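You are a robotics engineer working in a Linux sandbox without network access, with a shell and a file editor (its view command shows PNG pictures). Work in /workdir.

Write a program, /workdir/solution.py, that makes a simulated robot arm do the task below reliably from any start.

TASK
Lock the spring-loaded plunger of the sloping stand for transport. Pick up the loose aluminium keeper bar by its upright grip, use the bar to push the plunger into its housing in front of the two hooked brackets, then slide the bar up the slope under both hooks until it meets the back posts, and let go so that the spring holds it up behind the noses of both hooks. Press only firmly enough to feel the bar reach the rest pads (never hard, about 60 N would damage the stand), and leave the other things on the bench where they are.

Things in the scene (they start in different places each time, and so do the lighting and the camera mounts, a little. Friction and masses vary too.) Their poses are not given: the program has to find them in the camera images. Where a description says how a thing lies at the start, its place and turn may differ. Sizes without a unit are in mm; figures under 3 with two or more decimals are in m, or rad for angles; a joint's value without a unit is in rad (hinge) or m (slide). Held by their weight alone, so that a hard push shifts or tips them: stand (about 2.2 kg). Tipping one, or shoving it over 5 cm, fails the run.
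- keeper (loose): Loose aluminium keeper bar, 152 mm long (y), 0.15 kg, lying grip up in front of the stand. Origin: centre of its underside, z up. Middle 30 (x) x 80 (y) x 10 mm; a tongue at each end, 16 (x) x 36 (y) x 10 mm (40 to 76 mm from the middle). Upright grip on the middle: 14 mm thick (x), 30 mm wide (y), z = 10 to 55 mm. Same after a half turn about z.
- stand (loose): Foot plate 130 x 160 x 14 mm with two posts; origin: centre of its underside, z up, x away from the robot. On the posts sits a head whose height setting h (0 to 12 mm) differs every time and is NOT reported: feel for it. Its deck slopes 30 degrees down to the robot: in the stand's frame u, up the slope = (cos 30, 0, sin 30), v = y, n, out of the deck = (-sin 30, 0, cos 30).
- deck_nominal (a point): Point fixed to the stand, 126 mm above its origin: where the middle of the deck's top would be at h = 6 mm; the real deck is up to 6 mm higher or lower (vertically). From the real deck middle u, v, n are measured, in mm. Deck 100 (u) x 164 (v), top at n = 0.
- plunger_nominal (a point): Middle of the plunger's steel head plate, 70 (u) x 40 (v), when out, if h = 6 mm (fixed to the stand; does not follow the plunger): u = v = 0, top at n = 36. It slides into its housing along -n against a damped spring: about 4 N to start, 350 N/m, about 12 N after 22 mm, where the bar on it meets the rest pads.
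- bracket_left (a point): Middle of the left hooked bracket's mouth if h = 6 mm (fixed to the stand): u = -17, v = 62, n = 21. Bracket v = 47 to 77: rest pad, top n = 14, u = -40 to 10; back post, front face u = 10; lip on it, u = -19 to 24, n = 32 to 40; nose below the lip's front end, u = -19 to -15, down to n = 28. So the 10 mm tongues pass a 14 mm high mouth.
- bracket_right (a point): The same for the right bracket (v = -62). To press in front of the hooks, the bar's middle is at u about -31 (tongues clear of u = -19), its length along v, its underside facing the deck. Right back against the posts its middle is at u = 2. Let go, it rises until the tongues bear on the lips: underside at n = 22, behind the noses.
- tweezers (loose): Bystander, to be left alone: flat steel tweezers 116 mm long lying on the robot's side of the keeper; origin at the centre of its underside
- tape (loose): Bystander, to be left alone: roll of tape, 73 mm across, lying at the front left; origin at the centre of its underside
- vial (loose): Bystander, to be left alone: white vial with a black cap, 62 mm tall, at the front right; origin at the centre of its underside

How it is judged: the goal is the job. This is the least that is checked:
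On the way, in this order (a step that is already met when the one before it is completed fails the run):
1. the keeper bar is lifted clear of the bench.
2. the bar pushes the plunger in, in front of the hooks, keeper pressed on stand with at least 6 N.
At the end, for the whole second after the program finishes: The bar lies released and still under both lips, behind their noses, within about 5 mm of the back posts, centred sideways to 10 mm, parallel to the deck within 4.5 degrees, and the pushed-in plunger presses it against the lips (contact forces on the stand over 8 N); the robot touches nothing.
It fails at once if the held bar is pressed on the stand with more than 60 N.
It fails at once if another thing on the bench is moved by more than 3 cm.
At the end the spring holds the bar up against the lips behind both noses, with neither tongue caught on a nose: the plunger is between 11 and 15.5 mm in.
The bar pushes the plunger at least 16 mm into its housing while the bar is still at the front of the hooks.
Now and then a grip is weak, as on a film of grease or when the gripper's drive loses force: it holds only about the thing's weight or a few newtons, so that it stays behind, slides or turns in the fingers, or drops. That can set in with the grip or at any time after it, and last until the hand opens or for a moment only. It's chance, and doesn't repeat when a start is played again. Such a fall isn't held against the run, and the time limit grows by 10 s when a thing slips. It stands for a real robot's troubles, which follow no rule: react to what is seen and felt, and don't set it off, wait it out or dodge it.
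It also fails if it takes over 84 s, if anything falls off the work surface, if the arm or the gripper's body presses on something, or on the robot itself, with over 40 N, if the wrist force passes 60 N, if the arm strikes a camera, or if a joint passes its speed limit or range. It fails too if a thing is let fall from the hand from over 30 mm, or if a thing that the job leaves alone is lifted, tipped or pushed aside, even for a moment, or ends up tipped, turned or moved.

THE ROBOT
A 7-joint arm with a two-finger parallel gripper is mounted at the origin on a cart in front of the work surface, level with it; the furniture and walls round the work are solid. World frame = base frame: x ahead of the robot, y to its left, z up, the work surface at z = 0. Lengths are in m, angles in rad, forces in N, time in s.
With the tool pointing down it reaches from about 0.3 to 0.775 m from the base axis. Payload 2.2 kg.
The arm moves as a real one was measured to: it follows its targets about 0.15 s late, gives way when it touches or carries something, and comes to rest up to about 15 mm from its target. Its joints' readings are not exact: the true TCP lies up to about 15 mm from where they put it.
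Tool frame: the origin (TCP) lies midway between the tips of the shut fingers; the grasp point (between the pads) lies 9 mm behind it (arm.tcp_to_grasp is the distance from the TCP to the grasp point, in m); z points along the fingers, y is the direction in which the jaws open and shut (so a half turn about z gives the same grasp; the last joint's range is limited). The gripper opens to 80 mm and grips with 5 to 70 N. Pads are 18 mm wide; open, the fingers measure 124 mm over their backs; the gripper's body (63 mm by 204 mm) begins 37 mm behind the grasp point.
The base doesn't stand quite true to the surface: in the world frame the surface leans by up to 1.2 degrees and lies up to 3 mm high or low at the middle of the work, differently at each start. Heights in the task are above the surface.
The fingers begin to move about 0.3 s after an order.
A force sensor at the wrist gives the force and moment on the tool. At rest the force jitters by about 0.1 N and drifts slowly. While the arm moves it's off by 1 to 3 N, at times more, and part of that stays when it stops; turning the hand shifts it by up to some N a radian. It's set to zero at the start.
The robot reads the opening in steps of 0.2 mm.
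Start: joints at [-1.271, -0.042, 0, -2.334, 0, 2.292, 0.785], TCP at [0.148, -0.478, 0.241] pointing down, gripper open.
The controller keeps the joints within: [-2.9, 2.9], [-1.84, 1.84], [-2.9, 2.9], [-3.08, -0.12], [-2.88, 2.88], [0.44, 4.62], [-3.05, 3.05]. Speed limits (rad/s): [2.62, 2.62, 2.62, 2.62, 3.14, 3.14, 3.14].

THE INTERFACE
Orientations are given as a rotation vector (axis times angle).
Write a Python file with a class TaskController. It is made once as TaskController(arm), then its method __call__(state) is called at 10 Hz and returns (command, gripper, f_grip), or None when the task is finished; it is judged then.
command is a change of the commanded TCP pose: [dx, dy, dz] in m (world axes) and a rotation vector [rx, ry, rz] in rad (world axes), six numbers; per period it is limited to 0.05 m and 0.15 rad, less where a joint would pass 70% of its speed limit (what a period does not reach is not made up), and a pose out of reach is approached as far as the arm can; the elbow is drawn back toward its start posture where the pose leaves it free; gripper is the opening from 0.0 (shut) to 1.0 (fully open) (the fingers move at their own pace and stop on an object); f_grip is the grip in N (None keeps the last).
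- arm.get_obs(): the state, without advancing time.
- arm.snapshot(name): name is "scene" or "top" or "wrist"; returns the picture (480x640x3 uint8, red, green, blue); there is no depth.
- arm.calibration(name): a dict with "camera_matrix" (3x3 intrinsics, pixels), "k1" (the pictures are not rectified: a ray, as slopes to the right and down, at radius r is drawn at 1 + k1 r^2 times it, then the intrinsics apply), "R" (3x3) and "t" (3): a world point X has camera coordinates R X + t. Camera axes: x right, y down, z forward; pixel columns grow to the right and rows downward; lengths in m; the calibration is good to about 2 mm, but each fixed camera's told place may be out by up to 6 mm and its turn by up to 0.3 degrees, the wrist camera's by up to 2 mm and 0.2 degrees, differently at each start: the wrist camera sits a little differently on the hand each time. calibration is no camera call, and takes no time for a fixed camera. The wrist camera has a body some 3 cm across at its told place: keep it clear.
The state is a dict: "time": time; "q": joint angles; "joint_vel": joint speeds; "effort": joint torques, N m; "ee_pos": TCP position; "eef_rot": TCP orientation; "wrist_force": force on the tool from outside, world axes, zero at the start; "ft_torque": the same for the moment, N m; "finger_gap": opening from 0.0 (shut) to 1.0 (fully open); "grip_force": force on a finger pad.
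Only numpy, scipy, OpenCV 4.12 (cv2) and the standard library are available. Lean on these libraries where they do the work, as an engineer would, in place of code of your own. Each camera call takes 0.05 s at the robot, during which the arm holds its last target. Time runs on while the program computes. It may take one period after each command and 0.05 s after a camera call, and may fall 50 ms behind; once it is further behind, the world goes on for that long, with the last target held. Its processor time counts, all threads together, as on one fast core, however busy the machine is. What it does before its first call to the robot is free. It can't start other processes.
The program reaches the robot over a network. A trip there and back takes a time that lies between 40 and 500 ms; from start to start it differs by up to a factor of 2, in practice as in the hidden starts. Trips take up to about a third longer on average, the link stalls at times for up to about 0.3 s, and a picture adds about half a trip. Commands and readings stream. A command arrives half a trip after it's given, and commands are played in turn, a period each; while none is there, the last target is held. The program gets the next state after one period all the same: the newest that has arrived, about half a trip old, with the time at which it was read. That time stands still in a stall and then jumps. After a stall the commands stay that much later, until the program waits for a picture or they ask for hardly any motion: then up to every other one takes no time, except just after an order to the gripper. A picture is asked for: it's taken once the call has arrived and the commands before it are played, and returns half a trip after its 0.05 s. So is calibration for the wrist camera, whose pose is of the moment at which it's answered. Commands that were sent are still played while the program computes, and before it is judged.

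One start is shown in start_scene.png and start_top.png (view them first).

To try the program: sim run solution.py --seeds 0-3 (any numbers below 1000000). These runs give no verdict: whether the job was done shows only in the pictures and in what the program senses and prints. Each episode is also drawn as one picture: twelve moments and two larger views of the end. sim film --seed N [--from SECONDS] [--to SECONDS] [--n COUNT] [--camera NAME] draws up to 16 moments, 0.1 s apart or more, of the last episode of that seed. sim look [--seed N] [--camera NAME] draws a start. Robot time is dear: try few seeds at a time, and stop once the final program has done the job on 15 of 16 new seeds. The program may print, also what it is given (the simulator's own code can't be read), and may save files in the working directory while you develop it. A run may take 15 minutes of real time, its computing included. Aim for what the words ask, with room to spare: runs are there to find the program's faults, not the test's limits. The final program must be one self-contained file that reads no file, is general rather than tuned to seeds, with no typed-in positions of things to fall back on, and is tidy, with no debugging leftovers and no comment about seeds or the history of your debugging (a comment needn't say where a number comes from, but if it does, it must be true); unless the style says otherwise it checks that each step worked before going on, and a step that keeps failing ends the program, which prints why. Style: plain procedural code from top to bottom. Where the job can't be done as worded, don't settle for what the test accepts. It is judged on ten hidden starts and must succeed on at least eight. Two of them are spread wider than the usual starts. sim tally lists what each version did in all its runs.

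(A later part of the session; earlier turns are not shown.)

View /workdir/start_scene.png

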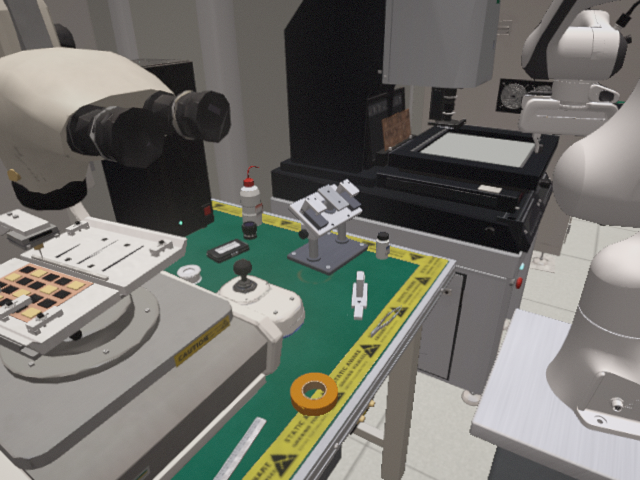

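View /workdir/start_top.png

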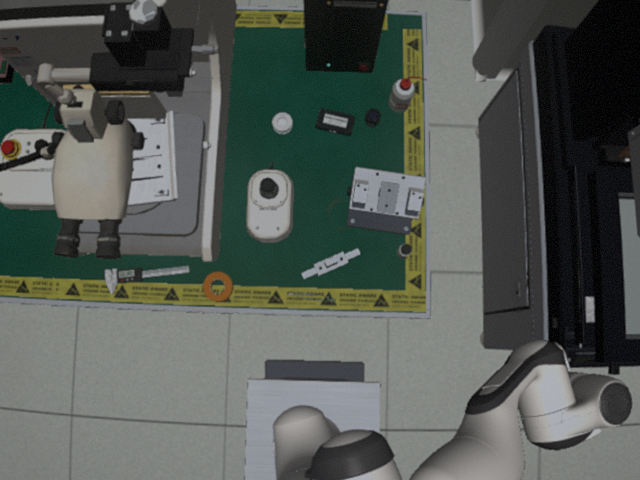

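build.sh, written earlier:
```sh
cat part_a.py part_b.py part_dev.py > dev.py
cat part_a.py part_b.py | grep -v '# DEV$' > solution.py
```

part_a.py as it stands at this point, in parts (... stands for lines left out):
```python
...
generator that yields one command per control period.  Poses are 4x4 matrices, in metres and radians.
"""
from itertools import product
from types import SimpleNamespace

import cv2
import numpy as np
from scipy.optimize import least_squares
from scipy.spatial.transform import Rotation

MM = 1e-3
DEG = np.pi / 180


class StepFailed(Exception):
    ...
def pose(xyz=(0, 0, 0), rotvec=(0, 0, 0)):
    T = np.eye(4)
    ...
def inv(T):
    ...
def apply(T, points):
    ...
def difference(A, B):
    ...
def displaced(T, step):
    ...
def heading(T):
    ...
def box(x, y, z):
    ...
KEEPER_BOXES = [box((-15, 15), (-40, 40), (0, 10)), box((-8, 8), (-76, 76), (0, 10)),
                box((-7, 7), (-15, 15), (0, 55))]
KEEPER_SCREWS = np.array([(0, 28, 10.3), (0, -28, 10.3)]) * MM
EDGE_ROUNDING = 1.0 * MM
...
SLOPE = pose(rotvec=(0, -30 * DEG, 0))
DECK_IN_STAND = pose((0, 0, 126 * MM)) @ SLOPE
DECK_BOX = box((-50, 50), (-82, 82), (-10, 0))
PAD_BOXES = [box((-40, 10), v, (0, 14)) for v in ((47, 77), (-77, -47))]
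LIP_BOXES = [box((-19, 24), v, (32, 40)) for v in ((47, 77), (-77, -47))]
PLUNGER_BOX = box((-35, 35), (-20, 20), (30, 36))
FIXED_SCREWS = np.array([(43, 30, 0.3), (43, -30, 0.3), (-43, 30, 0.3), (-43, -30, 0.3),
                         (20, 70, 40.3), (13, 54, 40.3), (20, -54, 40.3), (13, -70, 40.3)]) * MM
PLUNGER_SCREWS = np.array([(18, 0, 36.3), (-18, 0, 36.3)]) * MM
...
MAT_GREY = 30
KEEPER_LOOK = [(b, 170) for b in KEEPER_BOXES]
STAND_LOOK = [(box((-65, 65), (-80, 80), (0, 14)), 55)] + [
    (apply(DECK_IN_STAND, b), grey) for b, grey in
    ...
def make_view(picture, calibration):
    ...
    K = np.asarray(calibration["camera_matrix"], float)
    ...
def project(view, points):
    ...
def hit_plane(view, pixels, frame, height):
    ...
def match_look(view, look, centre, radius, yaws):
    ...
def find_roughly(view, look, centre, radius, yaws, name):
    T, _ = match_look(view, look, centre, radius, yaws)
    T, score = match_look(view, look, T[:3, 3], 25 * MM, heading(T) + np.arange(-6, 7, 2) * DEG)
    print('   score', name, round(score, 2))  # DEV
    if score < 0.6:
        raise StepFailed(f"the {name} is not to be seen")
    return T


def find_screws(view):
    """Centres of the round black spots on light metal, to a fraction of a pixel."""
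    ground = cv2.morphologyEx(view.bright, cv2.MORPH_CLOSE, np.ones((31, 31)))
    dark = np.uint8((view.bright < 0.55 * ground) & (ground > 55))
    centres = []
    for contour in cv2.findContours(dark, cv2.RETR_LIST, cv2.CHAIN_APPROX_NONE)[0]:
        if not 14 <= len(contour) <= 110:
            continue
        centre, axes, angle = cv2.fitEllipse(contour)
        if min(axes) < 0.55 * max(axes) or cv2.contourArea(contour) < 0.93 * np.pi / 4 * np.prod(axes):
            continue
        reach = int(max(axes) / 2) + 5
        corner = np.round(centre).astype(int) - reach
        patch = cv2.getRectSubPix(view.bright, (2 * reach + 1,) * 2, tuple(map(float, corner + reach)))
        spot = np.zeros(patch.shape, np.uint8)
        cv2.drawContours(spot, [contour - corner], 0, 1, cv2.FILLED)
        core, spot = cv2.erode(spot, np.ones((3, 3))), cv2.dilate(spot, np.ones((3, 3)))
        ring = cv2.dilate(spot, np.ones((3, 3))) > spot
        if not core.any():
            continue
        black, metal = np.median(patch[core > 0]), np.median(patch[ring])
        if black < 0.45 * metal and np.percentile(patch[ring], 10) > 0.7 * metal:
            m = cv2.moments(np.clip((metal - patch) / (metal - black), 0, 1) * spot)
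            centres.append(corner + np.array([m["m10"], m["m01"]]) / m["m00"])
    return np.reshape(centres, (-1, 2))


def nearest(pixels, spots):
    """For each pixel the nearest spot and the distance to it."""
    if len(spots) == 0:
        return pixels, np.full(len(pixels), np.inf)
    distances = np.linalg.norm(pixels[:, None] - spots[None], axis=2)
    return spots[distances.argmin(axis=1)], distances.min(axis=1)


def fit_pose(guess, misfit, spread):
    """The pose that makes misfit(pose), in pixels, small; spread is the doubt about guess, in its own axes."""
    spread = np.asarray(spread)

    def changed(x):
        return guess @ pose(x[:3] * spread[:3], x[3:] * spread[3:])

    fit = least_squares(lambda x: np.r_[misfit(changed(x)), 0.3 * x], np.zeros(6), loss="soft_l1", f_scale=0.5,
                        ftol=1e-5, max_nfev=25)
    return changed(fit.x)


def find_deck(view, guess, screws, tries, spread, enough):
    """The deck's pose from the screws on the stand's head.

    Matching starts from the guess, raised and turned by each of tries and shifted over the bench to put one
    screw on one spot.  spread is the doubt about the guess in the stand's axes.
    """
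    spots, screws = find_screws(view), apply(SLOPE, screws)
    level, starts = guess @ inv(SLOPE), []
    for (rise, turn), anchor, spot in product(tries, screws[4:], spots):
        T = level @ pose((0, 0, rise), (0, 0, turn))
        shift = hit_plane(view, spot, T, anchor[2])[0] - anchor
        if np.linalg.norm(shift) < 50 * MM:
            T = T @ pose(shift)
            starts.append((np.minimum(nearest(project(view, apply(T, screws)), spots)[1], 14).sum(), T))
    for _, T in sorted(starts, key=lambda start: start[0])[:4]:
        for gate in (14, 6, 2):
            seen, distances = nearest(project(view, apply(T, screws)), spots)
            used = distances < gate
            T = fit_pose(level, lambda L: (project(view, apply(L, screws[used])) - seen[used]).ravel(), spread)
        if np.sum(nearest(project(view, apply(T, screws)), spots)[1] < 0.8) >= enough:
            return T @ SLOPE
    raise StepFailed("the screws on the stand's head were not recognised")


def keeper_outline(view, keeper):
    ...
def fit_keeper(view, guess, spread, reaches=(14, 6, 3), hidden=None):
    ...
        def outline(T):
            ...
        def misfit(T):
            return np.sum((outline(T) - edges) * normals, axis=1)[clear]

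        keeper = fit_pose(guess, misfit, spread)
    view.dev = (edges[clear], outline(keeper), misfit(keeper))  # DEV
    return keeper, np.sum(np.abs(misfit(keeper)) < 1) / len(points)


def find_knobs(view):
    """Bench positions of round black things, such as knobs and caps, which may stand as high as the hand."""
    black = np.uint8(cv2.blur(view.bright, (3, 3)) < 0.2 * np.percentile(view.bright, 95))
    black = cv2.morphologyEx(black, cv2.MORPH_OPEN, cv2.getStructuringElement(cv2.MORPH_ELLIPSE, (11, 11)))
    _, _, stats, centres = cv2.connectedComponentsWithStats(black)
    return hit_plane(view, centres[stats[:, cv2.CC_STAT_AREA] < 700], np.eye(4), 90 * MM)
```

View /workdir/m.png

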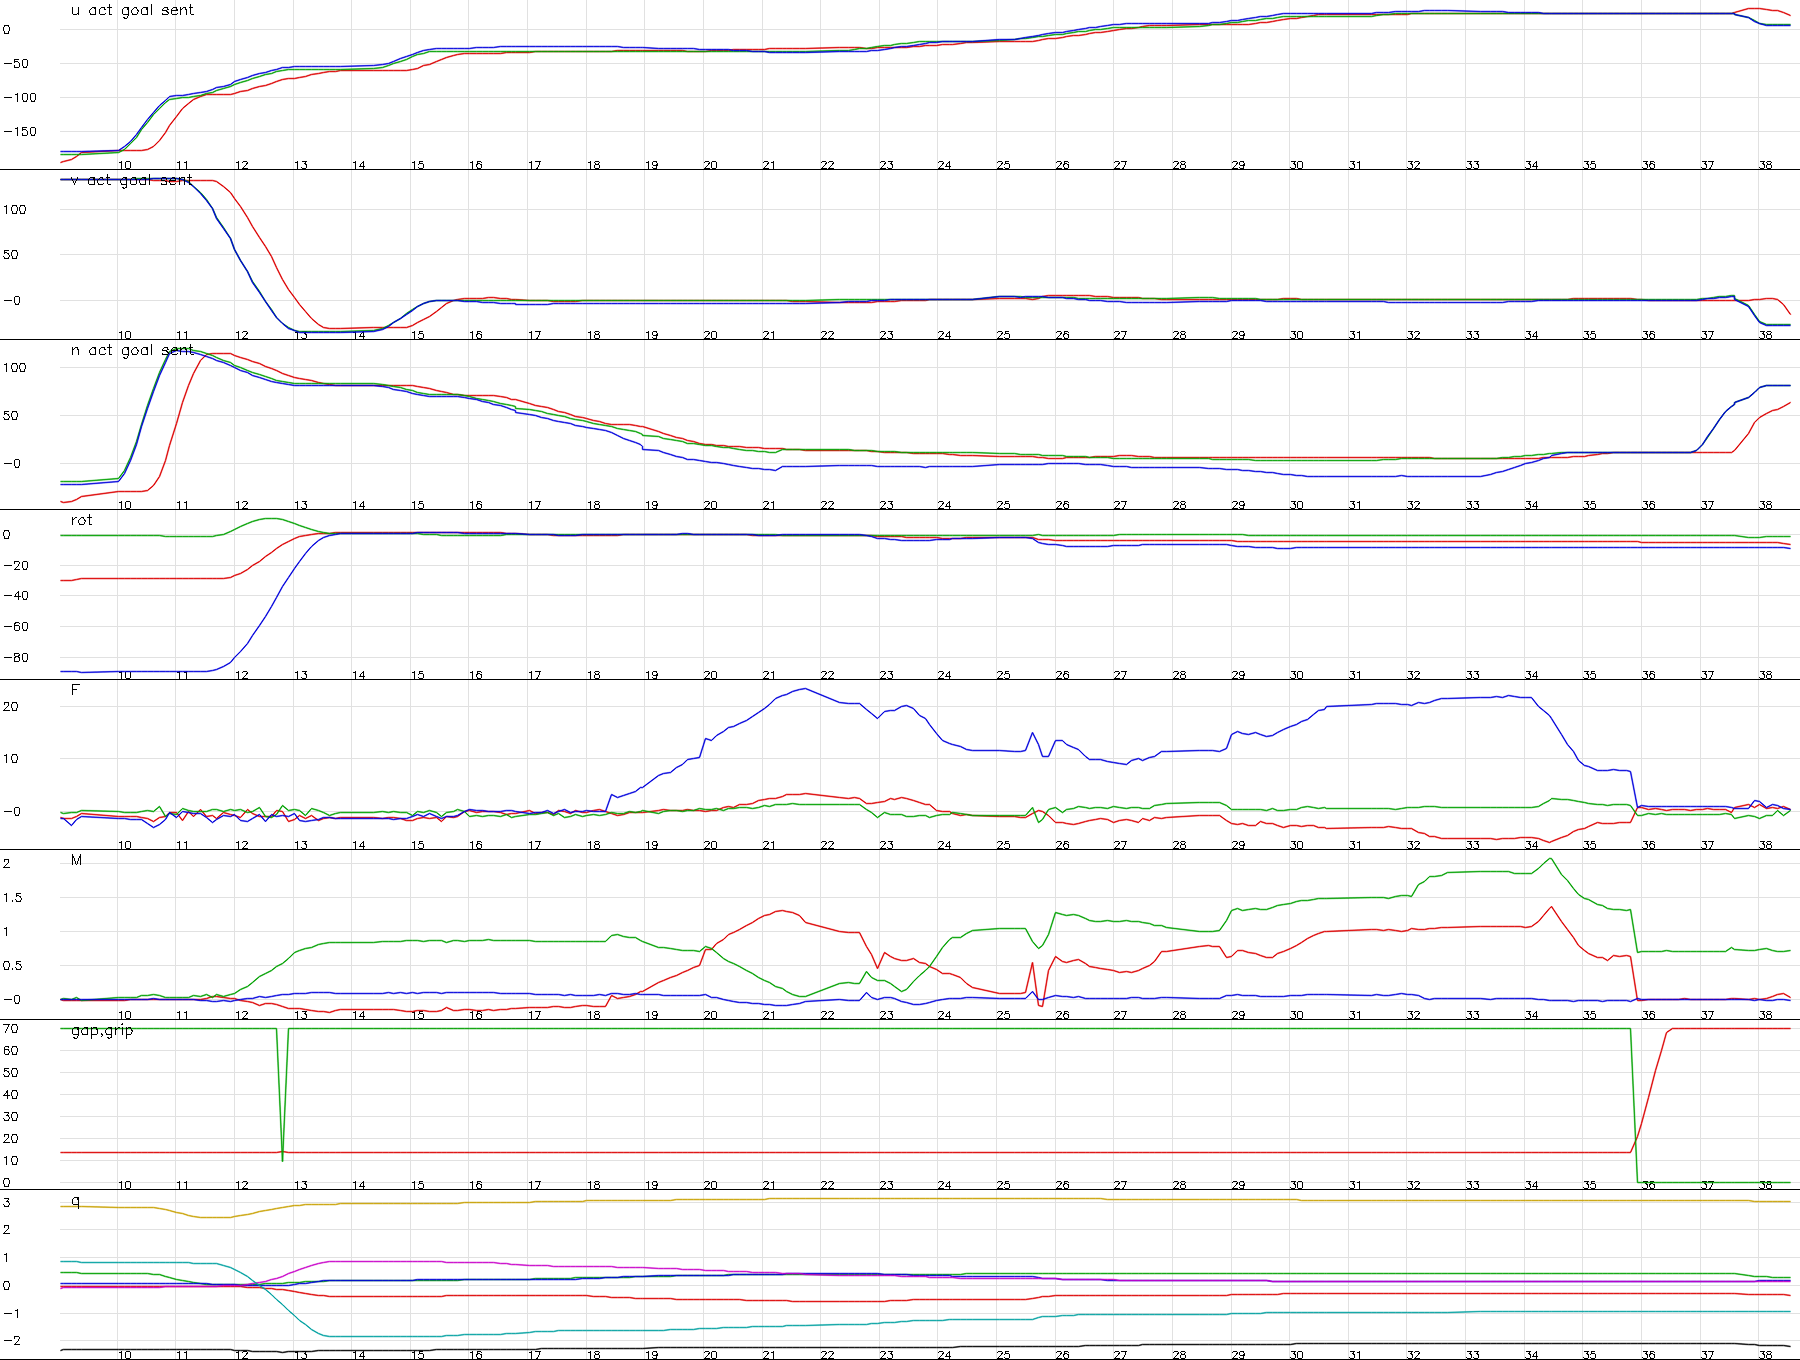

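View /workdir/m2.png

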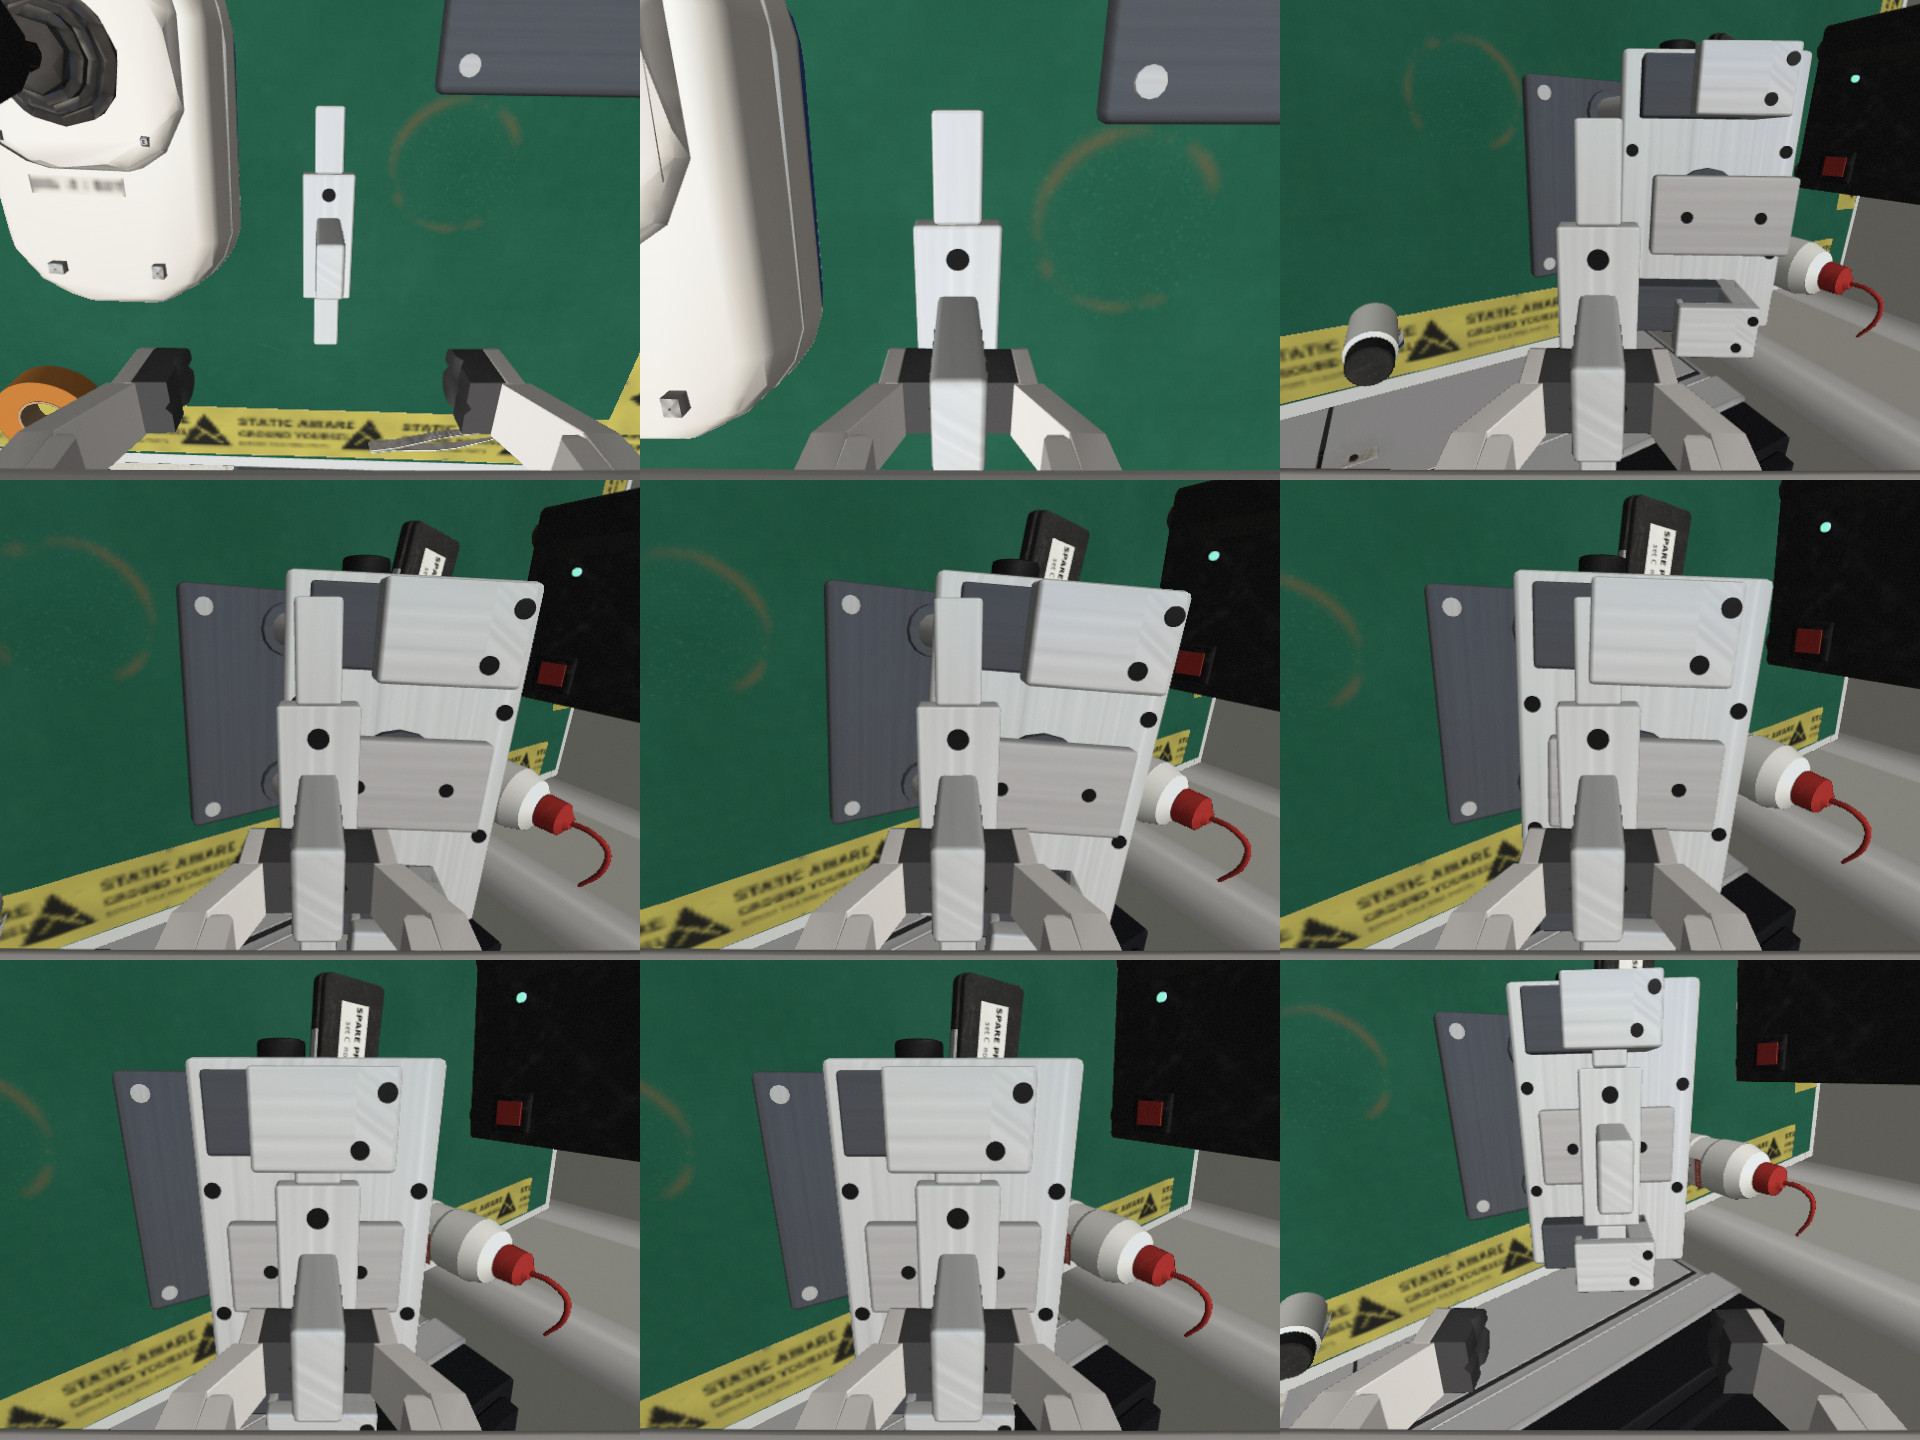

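```bash
cd /workdir; cat > t4.py <<'E'
from dev import *
import glob
rows=[]
for f in ['af0c','e04f','1d42','2451','9bde','81d5','4991','e900','5c51']:
    log,pics,notes=pickle.load(open(f'd/r_{f}.pkl','rb'))
    print(f); r=[]
    for k,p in enumerate(pics[2:-1] or pics[2:]):
        v=make_view(*p[:2]); s,_=nearest(np.array([[318,260.]]),find_screws(v)); x,y=s[0]
        patch=cv2.getRectSubPix(v.bright,(41,41),(x,y)); rr=np.hypot(*(np.mgrid[:41,:41]-20)); lo=np.median(patch[rr<7]); hi=np.median(patch[(rr>14)&(rr<17)])
        area=((hi-patch)/(hi-lo))[rr<14].sum()
        col=v.white[:,305:332].mean(1); g=np.gradient(col); j=345+np.argmax(g[345:410]); w=np.maximum(g[j-3:j+4],0); 
        j2=90+np.argmax(abs(g[90:135])); 
        print(f'   {y:.2f} r {np.sqrt(area/np.pi):.3f} crease {j-3+(w*np.arange(7)).sum()/w.sum():.2f} face {col[j-8]:.0f} top {col[j+8]:.0f} tip {j2} {g[j2]:.0f} lo {lo:.0f} hi {hi:.0f}')
        if k<2: r.append(cv2.resize(p[0][80:480,260:380,::-1],None,fx=1.75,fy=1.75))
    rows.append(np.vstack([r[0],r[-1]]))
cv2.imwrite('m.png',np.hstack(rows))
E
python3 t4.py; python3 - <<'E'
import sys; sys.path.insert(0,'/workdir')
from dev import *
for f in ['e04f','81d5','2451','9bde']:
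    log,pics,notes=pickle.load(open(f'/workdir/d/r_{f}.pkl','rb'))
    V=np.array([l[0]['joint_vel'] for l in log]); i,j=np.unravel_index(abs(V).argmax(),V.shape); print(f,log[i][0]['time'],j,V[i],log[i][0]['q'], 'bias',log[-60][3]*[1e3,1e3,1e3,57,57,57], 'qrange',np.min([l[0]['q'] for l in log],0),np.max([l[0]['q'] for l in log],0))
for l in log[-45::2]: print(l[0]['time'],l[0]['finger_gap']*80,l[0]['grip_force'],l[5],difference(pose(l[0]['ee_pos'],l[0]['eef_rot']),l[1])*[1e3,1e3,1e3,57,57,57])
E
```

View /workdir/m.png

```text
af0c
   256.05 r 11.221 crease 377.29 face 137 top 235 tip 105 80 lo 38 hi 242
   255.81 r 11.274 crease 377.68 face 116 top 187 tip 105 48 lo 25 hi 189
   255.88 r 11.310 crease 377.74 face 109 top 178 tip 98 -64 lo 23 hi 180
   255.92 r 11.281 crease 377.31 face 111 top 178 tip 99 -40 lo 23 hi 182
   256.13 r 11.272 crease 377.03 face 115 top 184 tip 91 56 lo 24 hi 187
   256.05 r 11.266 crease 377.58 face 115 top 185 tip 93 53 lo 24 hi 187
   256.00 r 11.285 crease 377.11 face 114 top 184 tip 92 52 lo 24 hi 187
e04f
   266.65 r 11.531 crease 399.03 face 126 top 223 tip 112 60 lo 66 hi 240
   266.38 r 11.612 crease 398.96 face 88 top 170 tip 112 27 lo 52 hi 200
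   266.79 r 11.626 crease 396.93 face 82 top 148 tip 100 -44 lo 48 hi 187
   266.61 r 11.609 crease 398.80 face 84 top 163 tip 111 -37 lo 49 hi 190
   266.75 r 11.629 crease 396.91 face 86 top 155 tip 102 31 lo 52 hi 196
   266.60 r 11.630 crease 397.59 face 84 top 155 tip 95 28 lo 51 hi 192
   266.58 r 11.612 crease 398.78 face 85 top 164 tip 95 28 lo 51 hi 193
1d42
   259.31 r 11.226 crease 379.55 face 103 top 219 tip 110 64 lo 36 hi 231
   259.45 r 10.815 crease 367.49 face 128 top 191 tip 118 52 lo 26 hi 191
   258.75 r 10.821 crease 368.59 face 127 top 189 tip 90 46 lo 25 hi 189
   259.33 r 10.826 crease 367.71 face 126 top 193 tip 90 51 lo 26 hi 194
   258.95 r 10.827 crease 368.33 face 129 top 195 tip 92 62 lo 26 hi 197
   258.19 r 10.862 crease 369.78 face 132 top 196 tip 97 53 lo 26 hi 197
   258.20 r 10.848 crease 369.80 face 132 top 196 tip 97 55 lo 26 hi 197
2451
   261.44 r 11.063 crease 381.65 face 101 top 230 tip 114 68 lo 69 hi 247
   261.17 r 11.180 crease 381.48 face 93 top 199 tip 114 41 lo 40 hi 215
   261.32 r 11.192 crease 380.48 face 84 top 177 tip 105 -65 lo 37 hi 201
   261.51 r 11.151 crease 380.28 face 85 top 179 tip 108 -76 lo 37 hi 202
   261.45 r 11.164 crease 380.32 face 89 top 185 tip 98 44 lo 38 hi 208
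   261.45 r 11.170 crease 380.81 face 90 top 192 tip 101 45 lo 39 hi 211
   261.42 r 11.180 crease 380.33 face 90 top 188 tip 102 47 lo 39 hi 211
9bde
   265.15 r 11.178 crease 387.91 face 120 top 241 tip 116 68 lo 79 hi 244
81d5
   266.88 r 11.555 crease 400.75 face 109 top 228 tip 113 52 lo 101 hi 242
   266.53 r 11.667 crease 399.11 face 79 top 169 tip 112 30 lo 67 hi 192
   266.68 r 11.668 crease 398.47 face 77 top 157 tip 100 -49 lo 65 hi 185
   266.64 r 11.664 crease 399.82 face 78 top 167 tip 109 -48 lo 68 hi 189
   266.57 r 11.689 crease 399.85 face 80 top 172 tip 94 32 lo 72 hi 194
   266.69 r 11.672 crease 399.70 face 80 top 175 tip 95 32 lo 72 hi 194
   266.72 r 11.679 crease 399.71 face 81 top 175 tip 95 32 lo 72 hi 195
4991
   260.29 r 11.668 crease 390.50 face 122 top 236 tip 104 74 lo 93 hi 241
   259.97 r 11.762 crease 390.73 face 86 top 187 tip 104 39 lo 68 hi 199
   260.22 r 11.751 crease 390.65 face 79 top 174 tip 92 -54 lo 62 hi 183
   260.13 r 11.737 crease 390.67 face 81 top 177 tip 100 -54 lo 66 hi 188
   260.22 r 11.752 crease 390.61 face 85 top 187 tip 95 36 lo 70 hi 197
   260.18 r 11.760 crease 390.65 face 85 top 186 tip 91 37 lo 71 hi 197
   260.11 r 11.768 crease 390.67 face 86 top 187 tip 90 36 lo 71 hi 199
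e900
   255.56 r 11.507 crease 379.49 face 146 top 229 tip 101 76 lo 38 hi 238
   255.66 r 11.593 crease 380.09 face 145 top 182 tip 101 46 lo 28 hi 189
   255.47 r 11.594 crease 380.59 face 141 top 180 tip 100 52 lo 27 hi 185
   255.56 r 11.582 crease 380.40 face 139 top 179 tip 100 50 lo 27 hi 185
   255.78 r 11.575 crease 380.31 face 144 top 179 tip 93 -9 lo 28 hi 189
   255.72 r 11.571 crease 380.11 face 143 top 182 tip 97 11 lo 28 hi 189
   255.69 r 11.585 crease 380.07 face 143 top 182 tip 96 12 lo 28 hi 190
5c51
   250.90 r 11.283 crease 369.35 face 125 top 233 tip 99 76 lo 84 hi 242
   250.77 r 11.325 crease 368.91 face 107 top 209 tip 99 47 lo 62 hi 226
   250.97 r 11.364 crease 368.81 face 99 top 194 tip 100 43 lo 59 hi 216
   250.98 r 11.353 crease 369.26 face 102 top 203 tip 99 -20 lo 62 hi 221
   250.96 r 11.341 crease 369.24 face 107 top 211 tip 91 -25 lo 66 hi 226
   251.01 r 11.339 crease 369.18 face 107 top 212 tip 91 -18 lo 66 hi 226
   250.96 r 11.341 crease 369.21 face 106 top 212 tip 92 21 lo 66 hi 226
e04f 14.1917 6 [-0.11  0.   -0.05 -0.08  1.01  0.29 -2.2 ] [-0.19  0.03 -0.08 -2.48  0.41  2.79 -0.84] bias [ 5.8   0.74  5.49  0.57 -0.41  0.99] qrange [-1.27 -0.18 -0.08 -2.66 -0.14  2.29 -2.09] [-0.06  0.48  0.57 -2.27  1.01  3.12  0.94]
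81d5 13.825 6 [-0.43  0.    0.21 -0.08  0.74  0.28 -2.19] [-0.29  0.16  0.05 -2.28  0.32  2.7  -0.67] bias [ 5.07  2.09  5.41  0.66 -0.06  0.12] qrange [-1.27 -0.15  0.   -2.61 -0.18  2.29 -2.08] [-0.04  0.55  0.48 -2.12  0.81  3.05  0.97]
2451 12.2083 6 [ 0.52  0.12 -0.31  0.09  1.23  0.25 -2.08] [ 0.17 -0.08 -0.31 -2.67  0.58  3.02 -1.1 ] bias [ 1.6   0.85  8.98  0.34  0.23 -0.25] qrange [-1.27 -0.21 -0.36 -2.73 -0.19  2.29 -1.98] [ 0.28  0.33  0.76 -2.33  1.24  3.29  1.11]
9bde 3.3583 6 [ 0.4   0.    0.11 -0.11  0.02  0.13 -0.86] [-0.89 -0.15  0.14 -2.62  0.02  2.44 -0.27] bias [ 2.79 -0.5  -0.01 -0.06 -0.56  0.48] qrange [-1.27 -0.15  0.   -2.64 -0.08  2.29 -1.87] [-0.2   0.41  0.27 -2.33  0.03  2.8   0.79]
8.2 79.94534161490682 0.0 [ 0.31 -0.39 -0.32] [-1.31 -4.14 12.69  0.54 -0.23  3.14]
8.375 79.94534161490682 0.0 [-0.45  0.41 -0.34] [-0.56 -3.66  4.78  0.43 -0.27  3.26]
8.6 79.94534161490682 0.0 [-0.03 -0.11 -0.51] [ 0.59 -3.42  0.51  0.19 -0.28  3.45]
8.7917 79.94534161490682 0.0 [ 0.05 -0.   -0.05] [ 1.2  -3.7   0.69  0.05 -0.31  3.51]
9.0 79.94534161490682 0.0 [ 0.14 -0.13 -0.12] [ 1.11 -4.03  0.61 -0.06 -0.28  3.54]
9.2 79.94534161490682 0.0 [-0.12  0.18  0.32] [ 1.03 -4.06  0.48 -0.2  -0.24  3.62]
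9.4083 79.94534161490682 0.0 [0.03 0.43 0.11] [ 1.08 -3.24  0.35 -0.3  -0.19  3.11]
9.6083 79.94534161490682 0.0 [ 0.27 -0.27 -0.06] [ 1.21 -2.09  0.24 -0.31 -0.17  2.24]
9.8 79.94534161490682 0.0 [ 0.3  -0.42  0.18] [ 1.33 -1.16  0.17 -0.27 -0.15  1.35]
9.9917 79.94534161490682 0.0 [ 0.04 -0.03  0.19] [ 1.43 -0.36  0.13 -0.21 -0.15  0.53]
10.2083 79.94534161490682 0.0 [0.2  0.42 0.13] [ 1.49  0.17  0.09 -0.13 -0.15 -0.19]
10.4 79.94534161490682 0.0 [-0.16  0.22  0.01] [ 1.52  0.38  0.07 -0.07 -0.15 -0.59]
10.6083 79.94534161490682 0.0 [-0.1   0.09  0.15] [ 1.51  0.4   0.05 -0.04 -0.15 -0.75]
10.7917 66.85217391304347 0.0 [-0.19 -0.02 -0.07] [ 1.51  0.43  0.04 -0.04 -0.15 -0.82]
11.0083 45.440993788819874 0.24273809060105123 [0.16 0.77 0.54] [ 1.59  1.09  0.   -0.01 -0.14 -0.85]
11.2083 25.570186335403726 0.2570971924433252 [0.26 0.57 0.56] [ 1.61  1.24 -0.01 -0.01 -0.14 -0.9 ]
11.3917 13.709316770186335 67.69519541786735 [0.25 0.54 2.45] [ 1.62  1.02  0.01 -0.03 -0.14 -0.96]
11.6083 13.709316770186335 67.68155560618425 [0.44 0.41 2.47] [ 1.61  1.02 -0.01 -0.04 -0.14 -0.98]
11.8 13.709316770186335 67.68469902616744 [0.44 0.47 2.66] [ 1.62  1.03 -6.49 -0.05 -0.14 -1.01]
11.9917 13.709316770186335 67.68535800260565 [0.39 0.43 2.84] [  1.62   1.02 -18.53  -0.05  -0.13  -1.05]
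12.2083 13.709316770186335 67.6960572589337 [-0.35  0.57  2.3 ] [  1.68   1.01 -24.99  -0.06  -0.14  -1.09]
12.4083 13.709316770186335 67.6958102511113 [-0.26  0.04 -2.48] [  2.41   0.59 -23.75  -0.07  -0.28  -1.19]
12.5917 13.709316770186335 67.69505900953313 [ 0.39  0.83 -1.91] [  7.62  -0.44 -14.61  -0.24  -1.3   -1.26]
```

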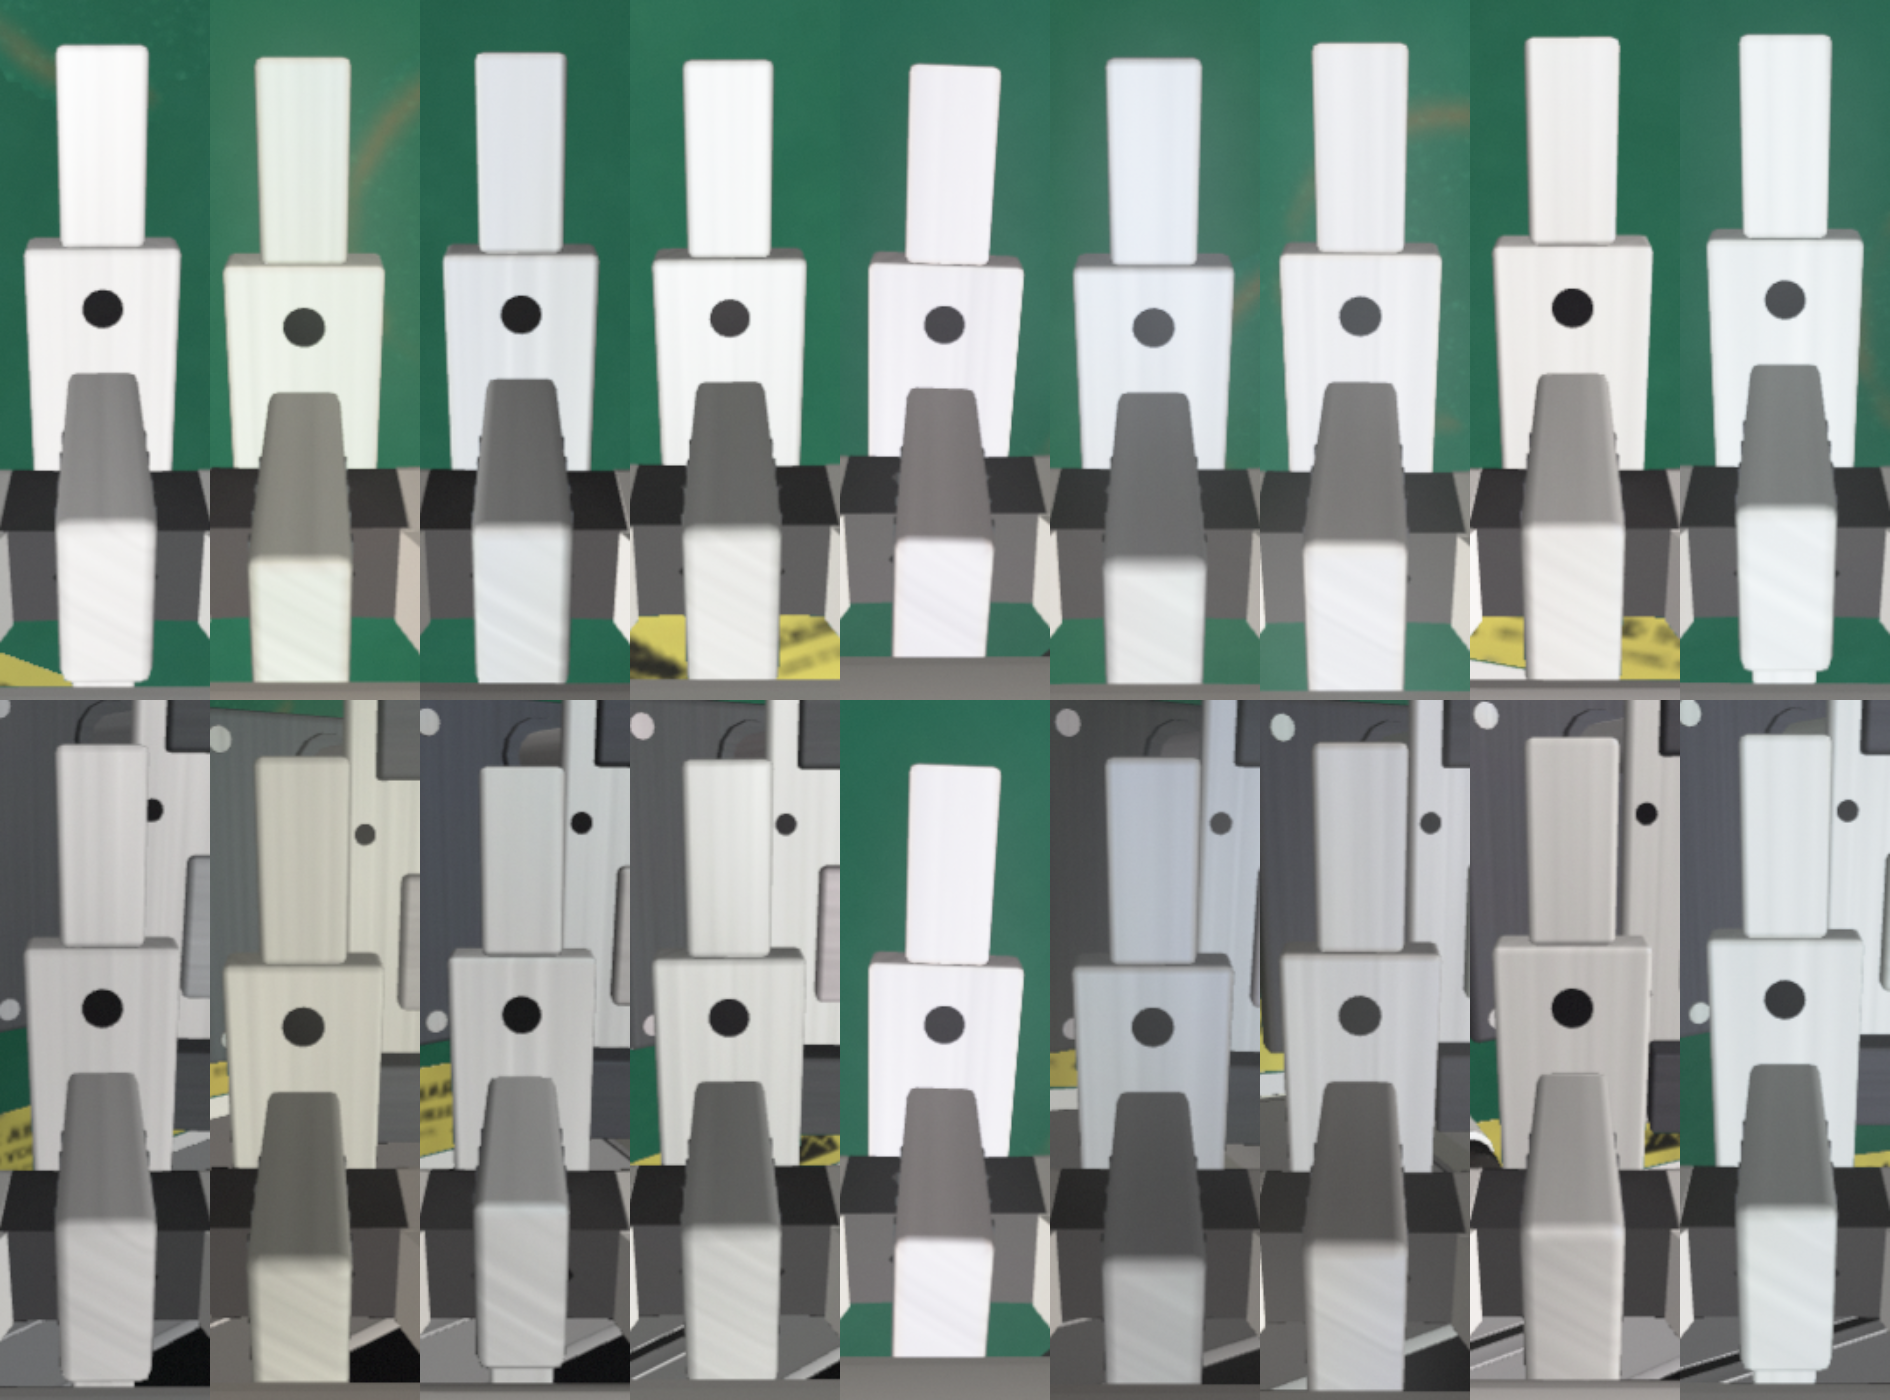

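```bash
cd /workdir; python3 - <<'E'
s=open('part_a.py').read()
i=s.index('def find_screws'); j=s.index('def fit_pose')
s=s[:i]+'''def find_screws(view):
    """The round black spots on light metal, as rows of (column, row, radius), to a fraction of a pixel."""
    ground = cv2.morphologyEx(view.bright, cv2.MORPH_CLOSE, np.ones((35, 35)))
    darkest = cv2.erode(view.bright, np.ones((7, 7)))
    dark = np.uint8((view.bright < (ground + darkest) / 2) & (darkest < 0.65 * ground) & (ground > 55))
    spots = []
    for contour in cv2.findContours(dark, cv2.RETR_LIST, cv2.CHAIN_APPROX_NONE)[0]:
        if not 14 <= len(contour) <= 110:
            continue
        centre, axes, _ = cv2.fitEllipse(contour)
        if min(axes) < 0.55 * max(axes) or cv2.contourArea(contour) < 0.93 * np.pi / 4 * np.prod(axes):
            continue
        reach = int(max(axes) / 2) + 6
        corner = np.round(centre).astype(int) - reach
        patch = cv2.getRectSubPix(view.bright, (2 * reach + 1,) * 2, tuple(map(float, corner + reach)))
        spot = np.zeros(patch.shape, np.uint8)
        cv2.drawContours(spot, [contour - corner], 0, 1, cv2.FILLED)
        core, spot = cv2.erode(spot, None), cv2.dilate(spot, None)
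        ring = cv2.dilate(spot, None) > spot
        if not core.any():
            continue
        black, metal = np.median(patch[core > 0]), np.median(patch[ring])
        if black < 0.65 * metal and np.percentile(patch[ring], 10) > 0.7 * metal:
            m = cv2.moments((metal - patch) / (metal - black) * spot)
            spots.append([*(corner + np.array([m["m10"], m["m01"]]) / m["m00"]), np.sqrt(m["m00"] / np.pi)])
    return np.reshape(spots, (-1, 3))


def nearest(pixels, spots):
    """For each pixel the centre of the nearest spot and the distance to it."""
    if len(spots) == 0:
        return pixels, np.full(len(pixels), np.inf)
    distances = np.linalg.norm(pixels[:, None] - spots[None, :, :2], axis=2)
    return spots[distances.argmin(axis=1), :2], distances.min(axis=1)


'''+s[j:]
s=s.replace("product(tries, screws[4:], spots)","product(tries, screws[4:], spots[:, :2])")
s=s.replace("0.3), (","0), (").replace("-30, 0.3)","-30, 0)").replace("40.3)","40)").replace("36.3)","36)").replace("10.3)","10)")
s=s.replace("(0, 28, 10), (0, -28, 10)","(0, 28, 10), (0, -28, 10)").replace("40), (13","40), (13")
s=s.replace('''def find_knobs''','''def fit_held_keeper(view, guess):
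    """The held keeper's pose from its near screw and its grip's top edge, which show against any background."""
    rim = KEEPER_SCREW + SCREW_RADIUS * np.array([(np.cos(a), np.sin(a), 0) for a in np.arange(4) * np.pi / 2])

    def screw(T):
        a, b, c, d = project(view, apply(T, rim))
        return np.r_[(a + b + c + d) / 4, np.sqrt(abs(np.linalg.det([a - c, b - d]))) / 2]

    def screw_misfit(T):
        return (screw(T) - spot) * (2, 2, 10)

    spots = find_screws(view)
    distances = np.linalg.norm((spots - screw(guess)) * (2, 1, 12), axis=1)
    if not np.any(distances < 70):
        raise StepFailed("the keeper is no longer to be seen in the fingers")
    spot = spots[distances.argmin()]
    keeper = fit_pose(guess, screw_misfit, [1 * MM, 10 * MM, 10 * MM, 0.1 * DEG, 0.1 * DEG, 0.1 * DEG])
    # Below the screw, the grip's shaded end face turns into its lit top.
    column, row = project(view, apply(keeper, GRIP_EDGE))
    rows = np.arange(int(row) - 45, min(int(row) + 45, len(view.white) - 14))
    if len(rows) < 20:
        raise StepFailed("the keeper has turned in the fingers")
    profile = view.white[rows, int(column) - 12:int(column) + 13].mean(axis=1)
    rises = gaussian_filter1d(profile, 1.5, order=1)
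    strong = (rises > rises.max() / 2) & (np.abs(rows - rows[rises.argmax()]) < 6)
    edge = np.average(rows[strong], weights=rises[strong])
    view.dev = spot, edge  # DEV
    return fit_pose(guess, lambda T: np.r_[screw_misfit(T), 0.5 * (project(view, apply(T, GRIP_EDGE))[1] - edge)],
                    [1 * MM, 10 * MM, 10 * MM, 10 * DEG, 0.1 * DEG, 0.1 * DEG])


def find_knobs''')
s=s.replace("KEEPER_SCREWS = np.array([(0, 28, 10), (0, -28, 10)]) * MM","KEEPER_SCREW, SCREW_RADIUS = np.array([0, 28, 10]) * MM, 4 * MM\nGRIP_EDGE = np.array([0, 14.7, 54.7]) * MM")
s=s.replace("from scipy.optimize","from scipy.ndimage import gaussian_filter1d\nfrom scipy.optimize")
open('part_a.py','w').write(s)
E
grep -n -A2 "SCREWS = " part_a.py; sed -i 's/ns + .3/ns/' part_dev.py; sh build.sh
cat > t5.py <<'E'
from dev import *
import dev
for f in ['af0c','e04f','1d42','2451','81d5','4991','e900','5c51']:
    log,pics,notes=pickle.load(open(f'd/r_{f}.pkl','rb')); held=notes['held']; deck=notes['deck']
    print(f)
    for k,p in enumerate(pics[2:-1]):
        v=make_view(*p[:2]); H=pose(p[2]['ee_pos'],p[2]['eef_rot']); T=fit_held_keeper(v,H@held)
        ex=''
        if k>=2:
            deck=find_deck(v,deck,FIXED_SCREWS,[(0,0)],[10*MM,10*MM,1*MM,.2*DEG,.2*DEG,2*DEG],3); pl=dev_plunger(v,deck)
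            i=min(range(len(log)),key=lambda i:abs(log[i][0]['time']-p[2]['time']))
            i0=min(range(len(log)),key=lambda i:abs(log[i][0]['time']-pics[3][2]['time']-2.5))
            dF=(log[i][0]['wrist_force']-log[i0][0]['wrist_force'])@deck[:3,:3]; dM=(log[i][0]['ft_torque']-log[i0][0]['ft_torque'])@deck[:3,:3]
            ex=f'n-pl {(inv(deck)@T)[2,3]*1e3-pl[0]:.1f} pl {pl[0]} roll new {show(inv(deck)@T)[3]} old {show(inv(deck)@H@held)[3]} lever {dM[0]/dF[2]*1e3:.0f} {(dM[0]-.2*dF[1])/dF[2]*1e3:.0f}' if pl else ''
        print('  ',show(inv(H@held)@T),ex)
    v=make_view(*pics[0][:2]); print('  knobs',[k[:2].round(3).tolist() for k in find_knobs(v) if .3<k[0]<.8 and abs(k[1])<.3])
E
python3 t5.py
```

```text
75:FIXED_SCREWS = np.array([(43, 30, 0), (43, -30, 0), (-43, 30, 0), (-43, -30, 0),
76-                         (20, 70, 40), (13, 54, 40), (20, -54, 40), (13, -70, 40)]) * MM
77:PLUNGER_SCREWS = np.array([(18, 0, 36), (-18, 0, 36)]) * MM
78-
79-# Rough looks for template matching: (box, grey level), drawn in this order.
af0c
   [ 0.1 -0.7 -1.8 -0.1  0.  -0. ] 
   [-0.  -0.4 -1.  -0.4 -0.   0. ] 
   [-0.  -0.4 -0.8 -0.6 -0.   0. ] n-pl -0.4 pl 13.6 roll new -0.8 old -0.3 lever 24 -0
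   [-0.2 -0.5 -1.  -0.5 -0.   0. ] n-pl -0.7 pl 15.0 roll new -0.7 old -0.3 lever -7 -0
   [-0.  -0.7 -1.1 -0.7 -0.   0. ] n-pl -0.7 pl 15.8 roll new -0.4 old 0.3 lever -41 -25
   [-0.  -0.6 -1.1 -0.6 -0.   0. ] n-pl -0.9 pl 15.2 roll new -0.6 old 0.0 lever -1 -14
   [ 0.  -0.5 -0.9 -0.6  0.  -0. ] n-pl -0.5 pl 15.4 roll new -0.5 old 0.1 lever 17 -10
  knobs [[0.608, 0.121]]
e04f
   [-0.  -0.4 -1.5  0.8 -0.   0. ] 
   [-0.2 -0.1 -0.6  0.5 -0.   0. ] 
   [-0.1 -0.3 -0.5  0.  -0.   0. ] n-pl 0.1 pl 13.8 roll new -1.0 old -1.0 lever -19 -23
   [-0.2 -0.3 -0.8  0.4 -0.   0. ] n-pl 0.1 pl 14.7 roll new -0.3 old -0.6 lever -28 -13
   [-0.2 -0.3 -0.5  0.1 -0.   0. ] n-pl 0.6 pl 15.3 roll new 0.5 old 0.4 lever -27 -22
   [-0.2 -0.2 -0.2 -0.  -0.   0. ] n-pl 0.7 pl 15.1 roll new -0.2 old -0.2 lever -13 -20
   [-0.2 -0.2 -0.6  0.2 -0.   0. ] n-pl 0.5 pl 17.3 roll new 0.2 old -0.0 lever -45 -21
  knobs []
1d42
   [ 0.1 -0.5 -1.4  0.   0.  -0. ] 
   [ 0.2 -2.9 -4.9 -2.7  0.  -0. ] 
   [ 0.3 -2.4 -5.1 -1.9  0.  -0. ] n-pl -1.0 pl 13.8 roll new -0.7 old 1.1 lever 56 37
   [ 0.2 -2.8 -4.9 -2.5  0.  -0. ] n-pl -0.9 pl 13.9 roll new -0.8 old 1.7 lever 18 28
   [ 0.2 -2.5 -5.1 -2.   0.  -0. ] n-pl -0.7 pl 14.4 roll new -1.3 old 0.7 lever 75 46
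   [ 0.  -1.9 -5.  -1.3  0.  -0. ] n-pl -0.5 pl 14.4 roll new -1.5 old -0.1 lever 51 55
   [ 0.1 -2.  -5.2 -1.3  0.  -0. ] n-pl -0.8 pl 14.3 roll new -1.3 old -0.0 lever 48 55
  knobs []
2451
   [ 0.  -0.5 -1.6  0.3  0.  -0. ] 
   [-0.1 -0.2 -0.6 -0.3 -0.   0. ] 
   [-0.1 -0.2 -0.3 -0.5 -0.   0. ] n-pl -0.2 pl 13.6 roll new -1.0 old -0.5 lever 14 4
   [-0.1 -0.5 -0.8 -0.4 -0.   0. ] n-pl -0.7 pl 13.8 roll new -0.6 old -0.2 lever -13 -9
   [-0.1 -0.4 -0.5 -0.5 -0.   0. ] n-pl -0.2 pl 16.0 roll new -0.5 old 0.1 lever -20 -17
   [-0.1 -0.4 -0.7 -0.4 -0.   0. ] n-pl -0.4 pl 15.7 roll new -0.4 old 0.0 lever -11 -8
   [-0.1 -0.4 -0.6 -0.5 -0.   0. ] n-pl -0.1 pl 16.4 roll new -0.4 old 0.1 lever -10 -12
  knobs [[0.6, 0.118]]
81d5
   [-0.  -0.3 -0.1 -0.4 -0.   0. ] 
   [-0.2 -0.   1.1 -1.3 -0.   0. ] 
   [-0.2 -0.1  0.9 -1.1 -0.   0. ] n-pl 0.3 pl 13.7 roll new -1.2 old -0.1 lever 28 1
   [-0.2 -0.1  0.8 -1.  -0.   0. ] n-pl 0.2 pl 15.4 roll new -1.4 old -0.3 lever -1 1
   [-0.3 -0.   0.9 -0.9 -0.   0. ] n-pl 0.4 pl 17.3 roll new -1.3 old -0.4 lever -6 8
   [-0.2 -0.1  1.2 -1.4 -0.   0. ] n-pl 0.8 pl 16.0 roll new -1.3 old 0.0 lever -14 -11
   [-0.2 -0.1  1.2 -1.3 -0.   0. ] n-pl 0.8 pl 16.8 roll new -1.3 old 0.0 lever -14 -12
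  knobs []
4991
   [-0.1 -0.4 -0.8 -0.  -0.   0. ] 
   [-0.2  0.   0.4 -0.5 -0.   0. ] 
   [-0.2 -0.2 -0.2 -0.2 -0.   0. ] n-pl -0.0 pl 14.0 roll new -0.8 old -0.6 lever 13 -7
   [-0.3 -0.1 -0.  -0.2 -0.   0. ] n-pl 0.3 pl 15.7 roll new -0.8 old -0.6 lever -18 -2
   [-0.2 -0.2  0.  -0.3 -0.   0. ] n-pl 0.7 pl 14.9 roll new 0.1 old 0.4 lever -17 -13
   [-0.2 -0.1  0.2 -0.4 -0.   0. ] n-pl 0.8 pl 15.0 roll new -0.4 old -0.0 lever -5 -6
   [-0.3 -0.1  0.2 -0.4 -0.   0. ] n-pl 0.7 pl 17.4 roll new -0.4 old -0.1 lever -8 -7
  knobs []
e900
   [-0.  -0.7 -1.  -0.8 -0.   0. ] 
   [-0.1 -0.6 -0.2 -1.3 -0.   0. ] 
   [-0.1 -0.4 -0.2 -0.9 -0.   0. ] n-pl -0.4 pl 13.6 roll new -1.1 old -0.2 lever 29 20
   [-0.1 -0.5 -0.3 -0.9 -0.   0. ] n-pl -0.7 pl 13.8 roll new -1.1 old -0.2 lever 15 11
   [-0.1 -0.7 -0.3 -1.3 -0.   0. ] n-pl -0.5 pl 15.1 roll new -1.1 old 0.2 lever -3 -4
   [-0.1 -0.6 -0.2 -1.3 -0.   0. ] n-pl -0.3 pl 16.5 roll new -1.2 old 0.1 lever 5 0
   [-0.1 -0.6 -0.3 -1.2 -0.   0. ] n-pl -0.5 pl 18.5 roll new -1.1 old 0.1 lever 13 -4
  knobs [[0.592, 0.121]]
5c51
   [ 0.  -0.5 -1.4  0.1  0.  -0. ] 
   [-0.  -0.3 -0.8 -0.1 -0.   0. ] 
   [-0.  -0.3 -0.2 -0.5 -0.   0. ] n-pl -0.1 pl 13.7 roll new -0.9 old -0.3 lever 20 -3
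   [-0.  -0.4 -0.5 -0.4 -0.   0. ] n-pl -0.9 pl 15.1 roll new -0.8 old -0.4 lever -13 -5
   [-0.1 -0.3 -0.4 -0.4 -0.   0. ] n-pl -0.3 pl 16.2 roll new -0.6 old -0.2 lever 2 -5
   [-0.1 -0.4 -0.7 -0.3 -0.   0. ] n-pl -0.4 pl 15.4 roll new 0.0 old 0.3 lever -0 -3
   [-0.1 -0.4 -0.7 -0.3 -0.   0. ] n-pl -0.4 pl 15.5 roll new -0.2 old 0.0 lever -6 -6
  knobs []
```

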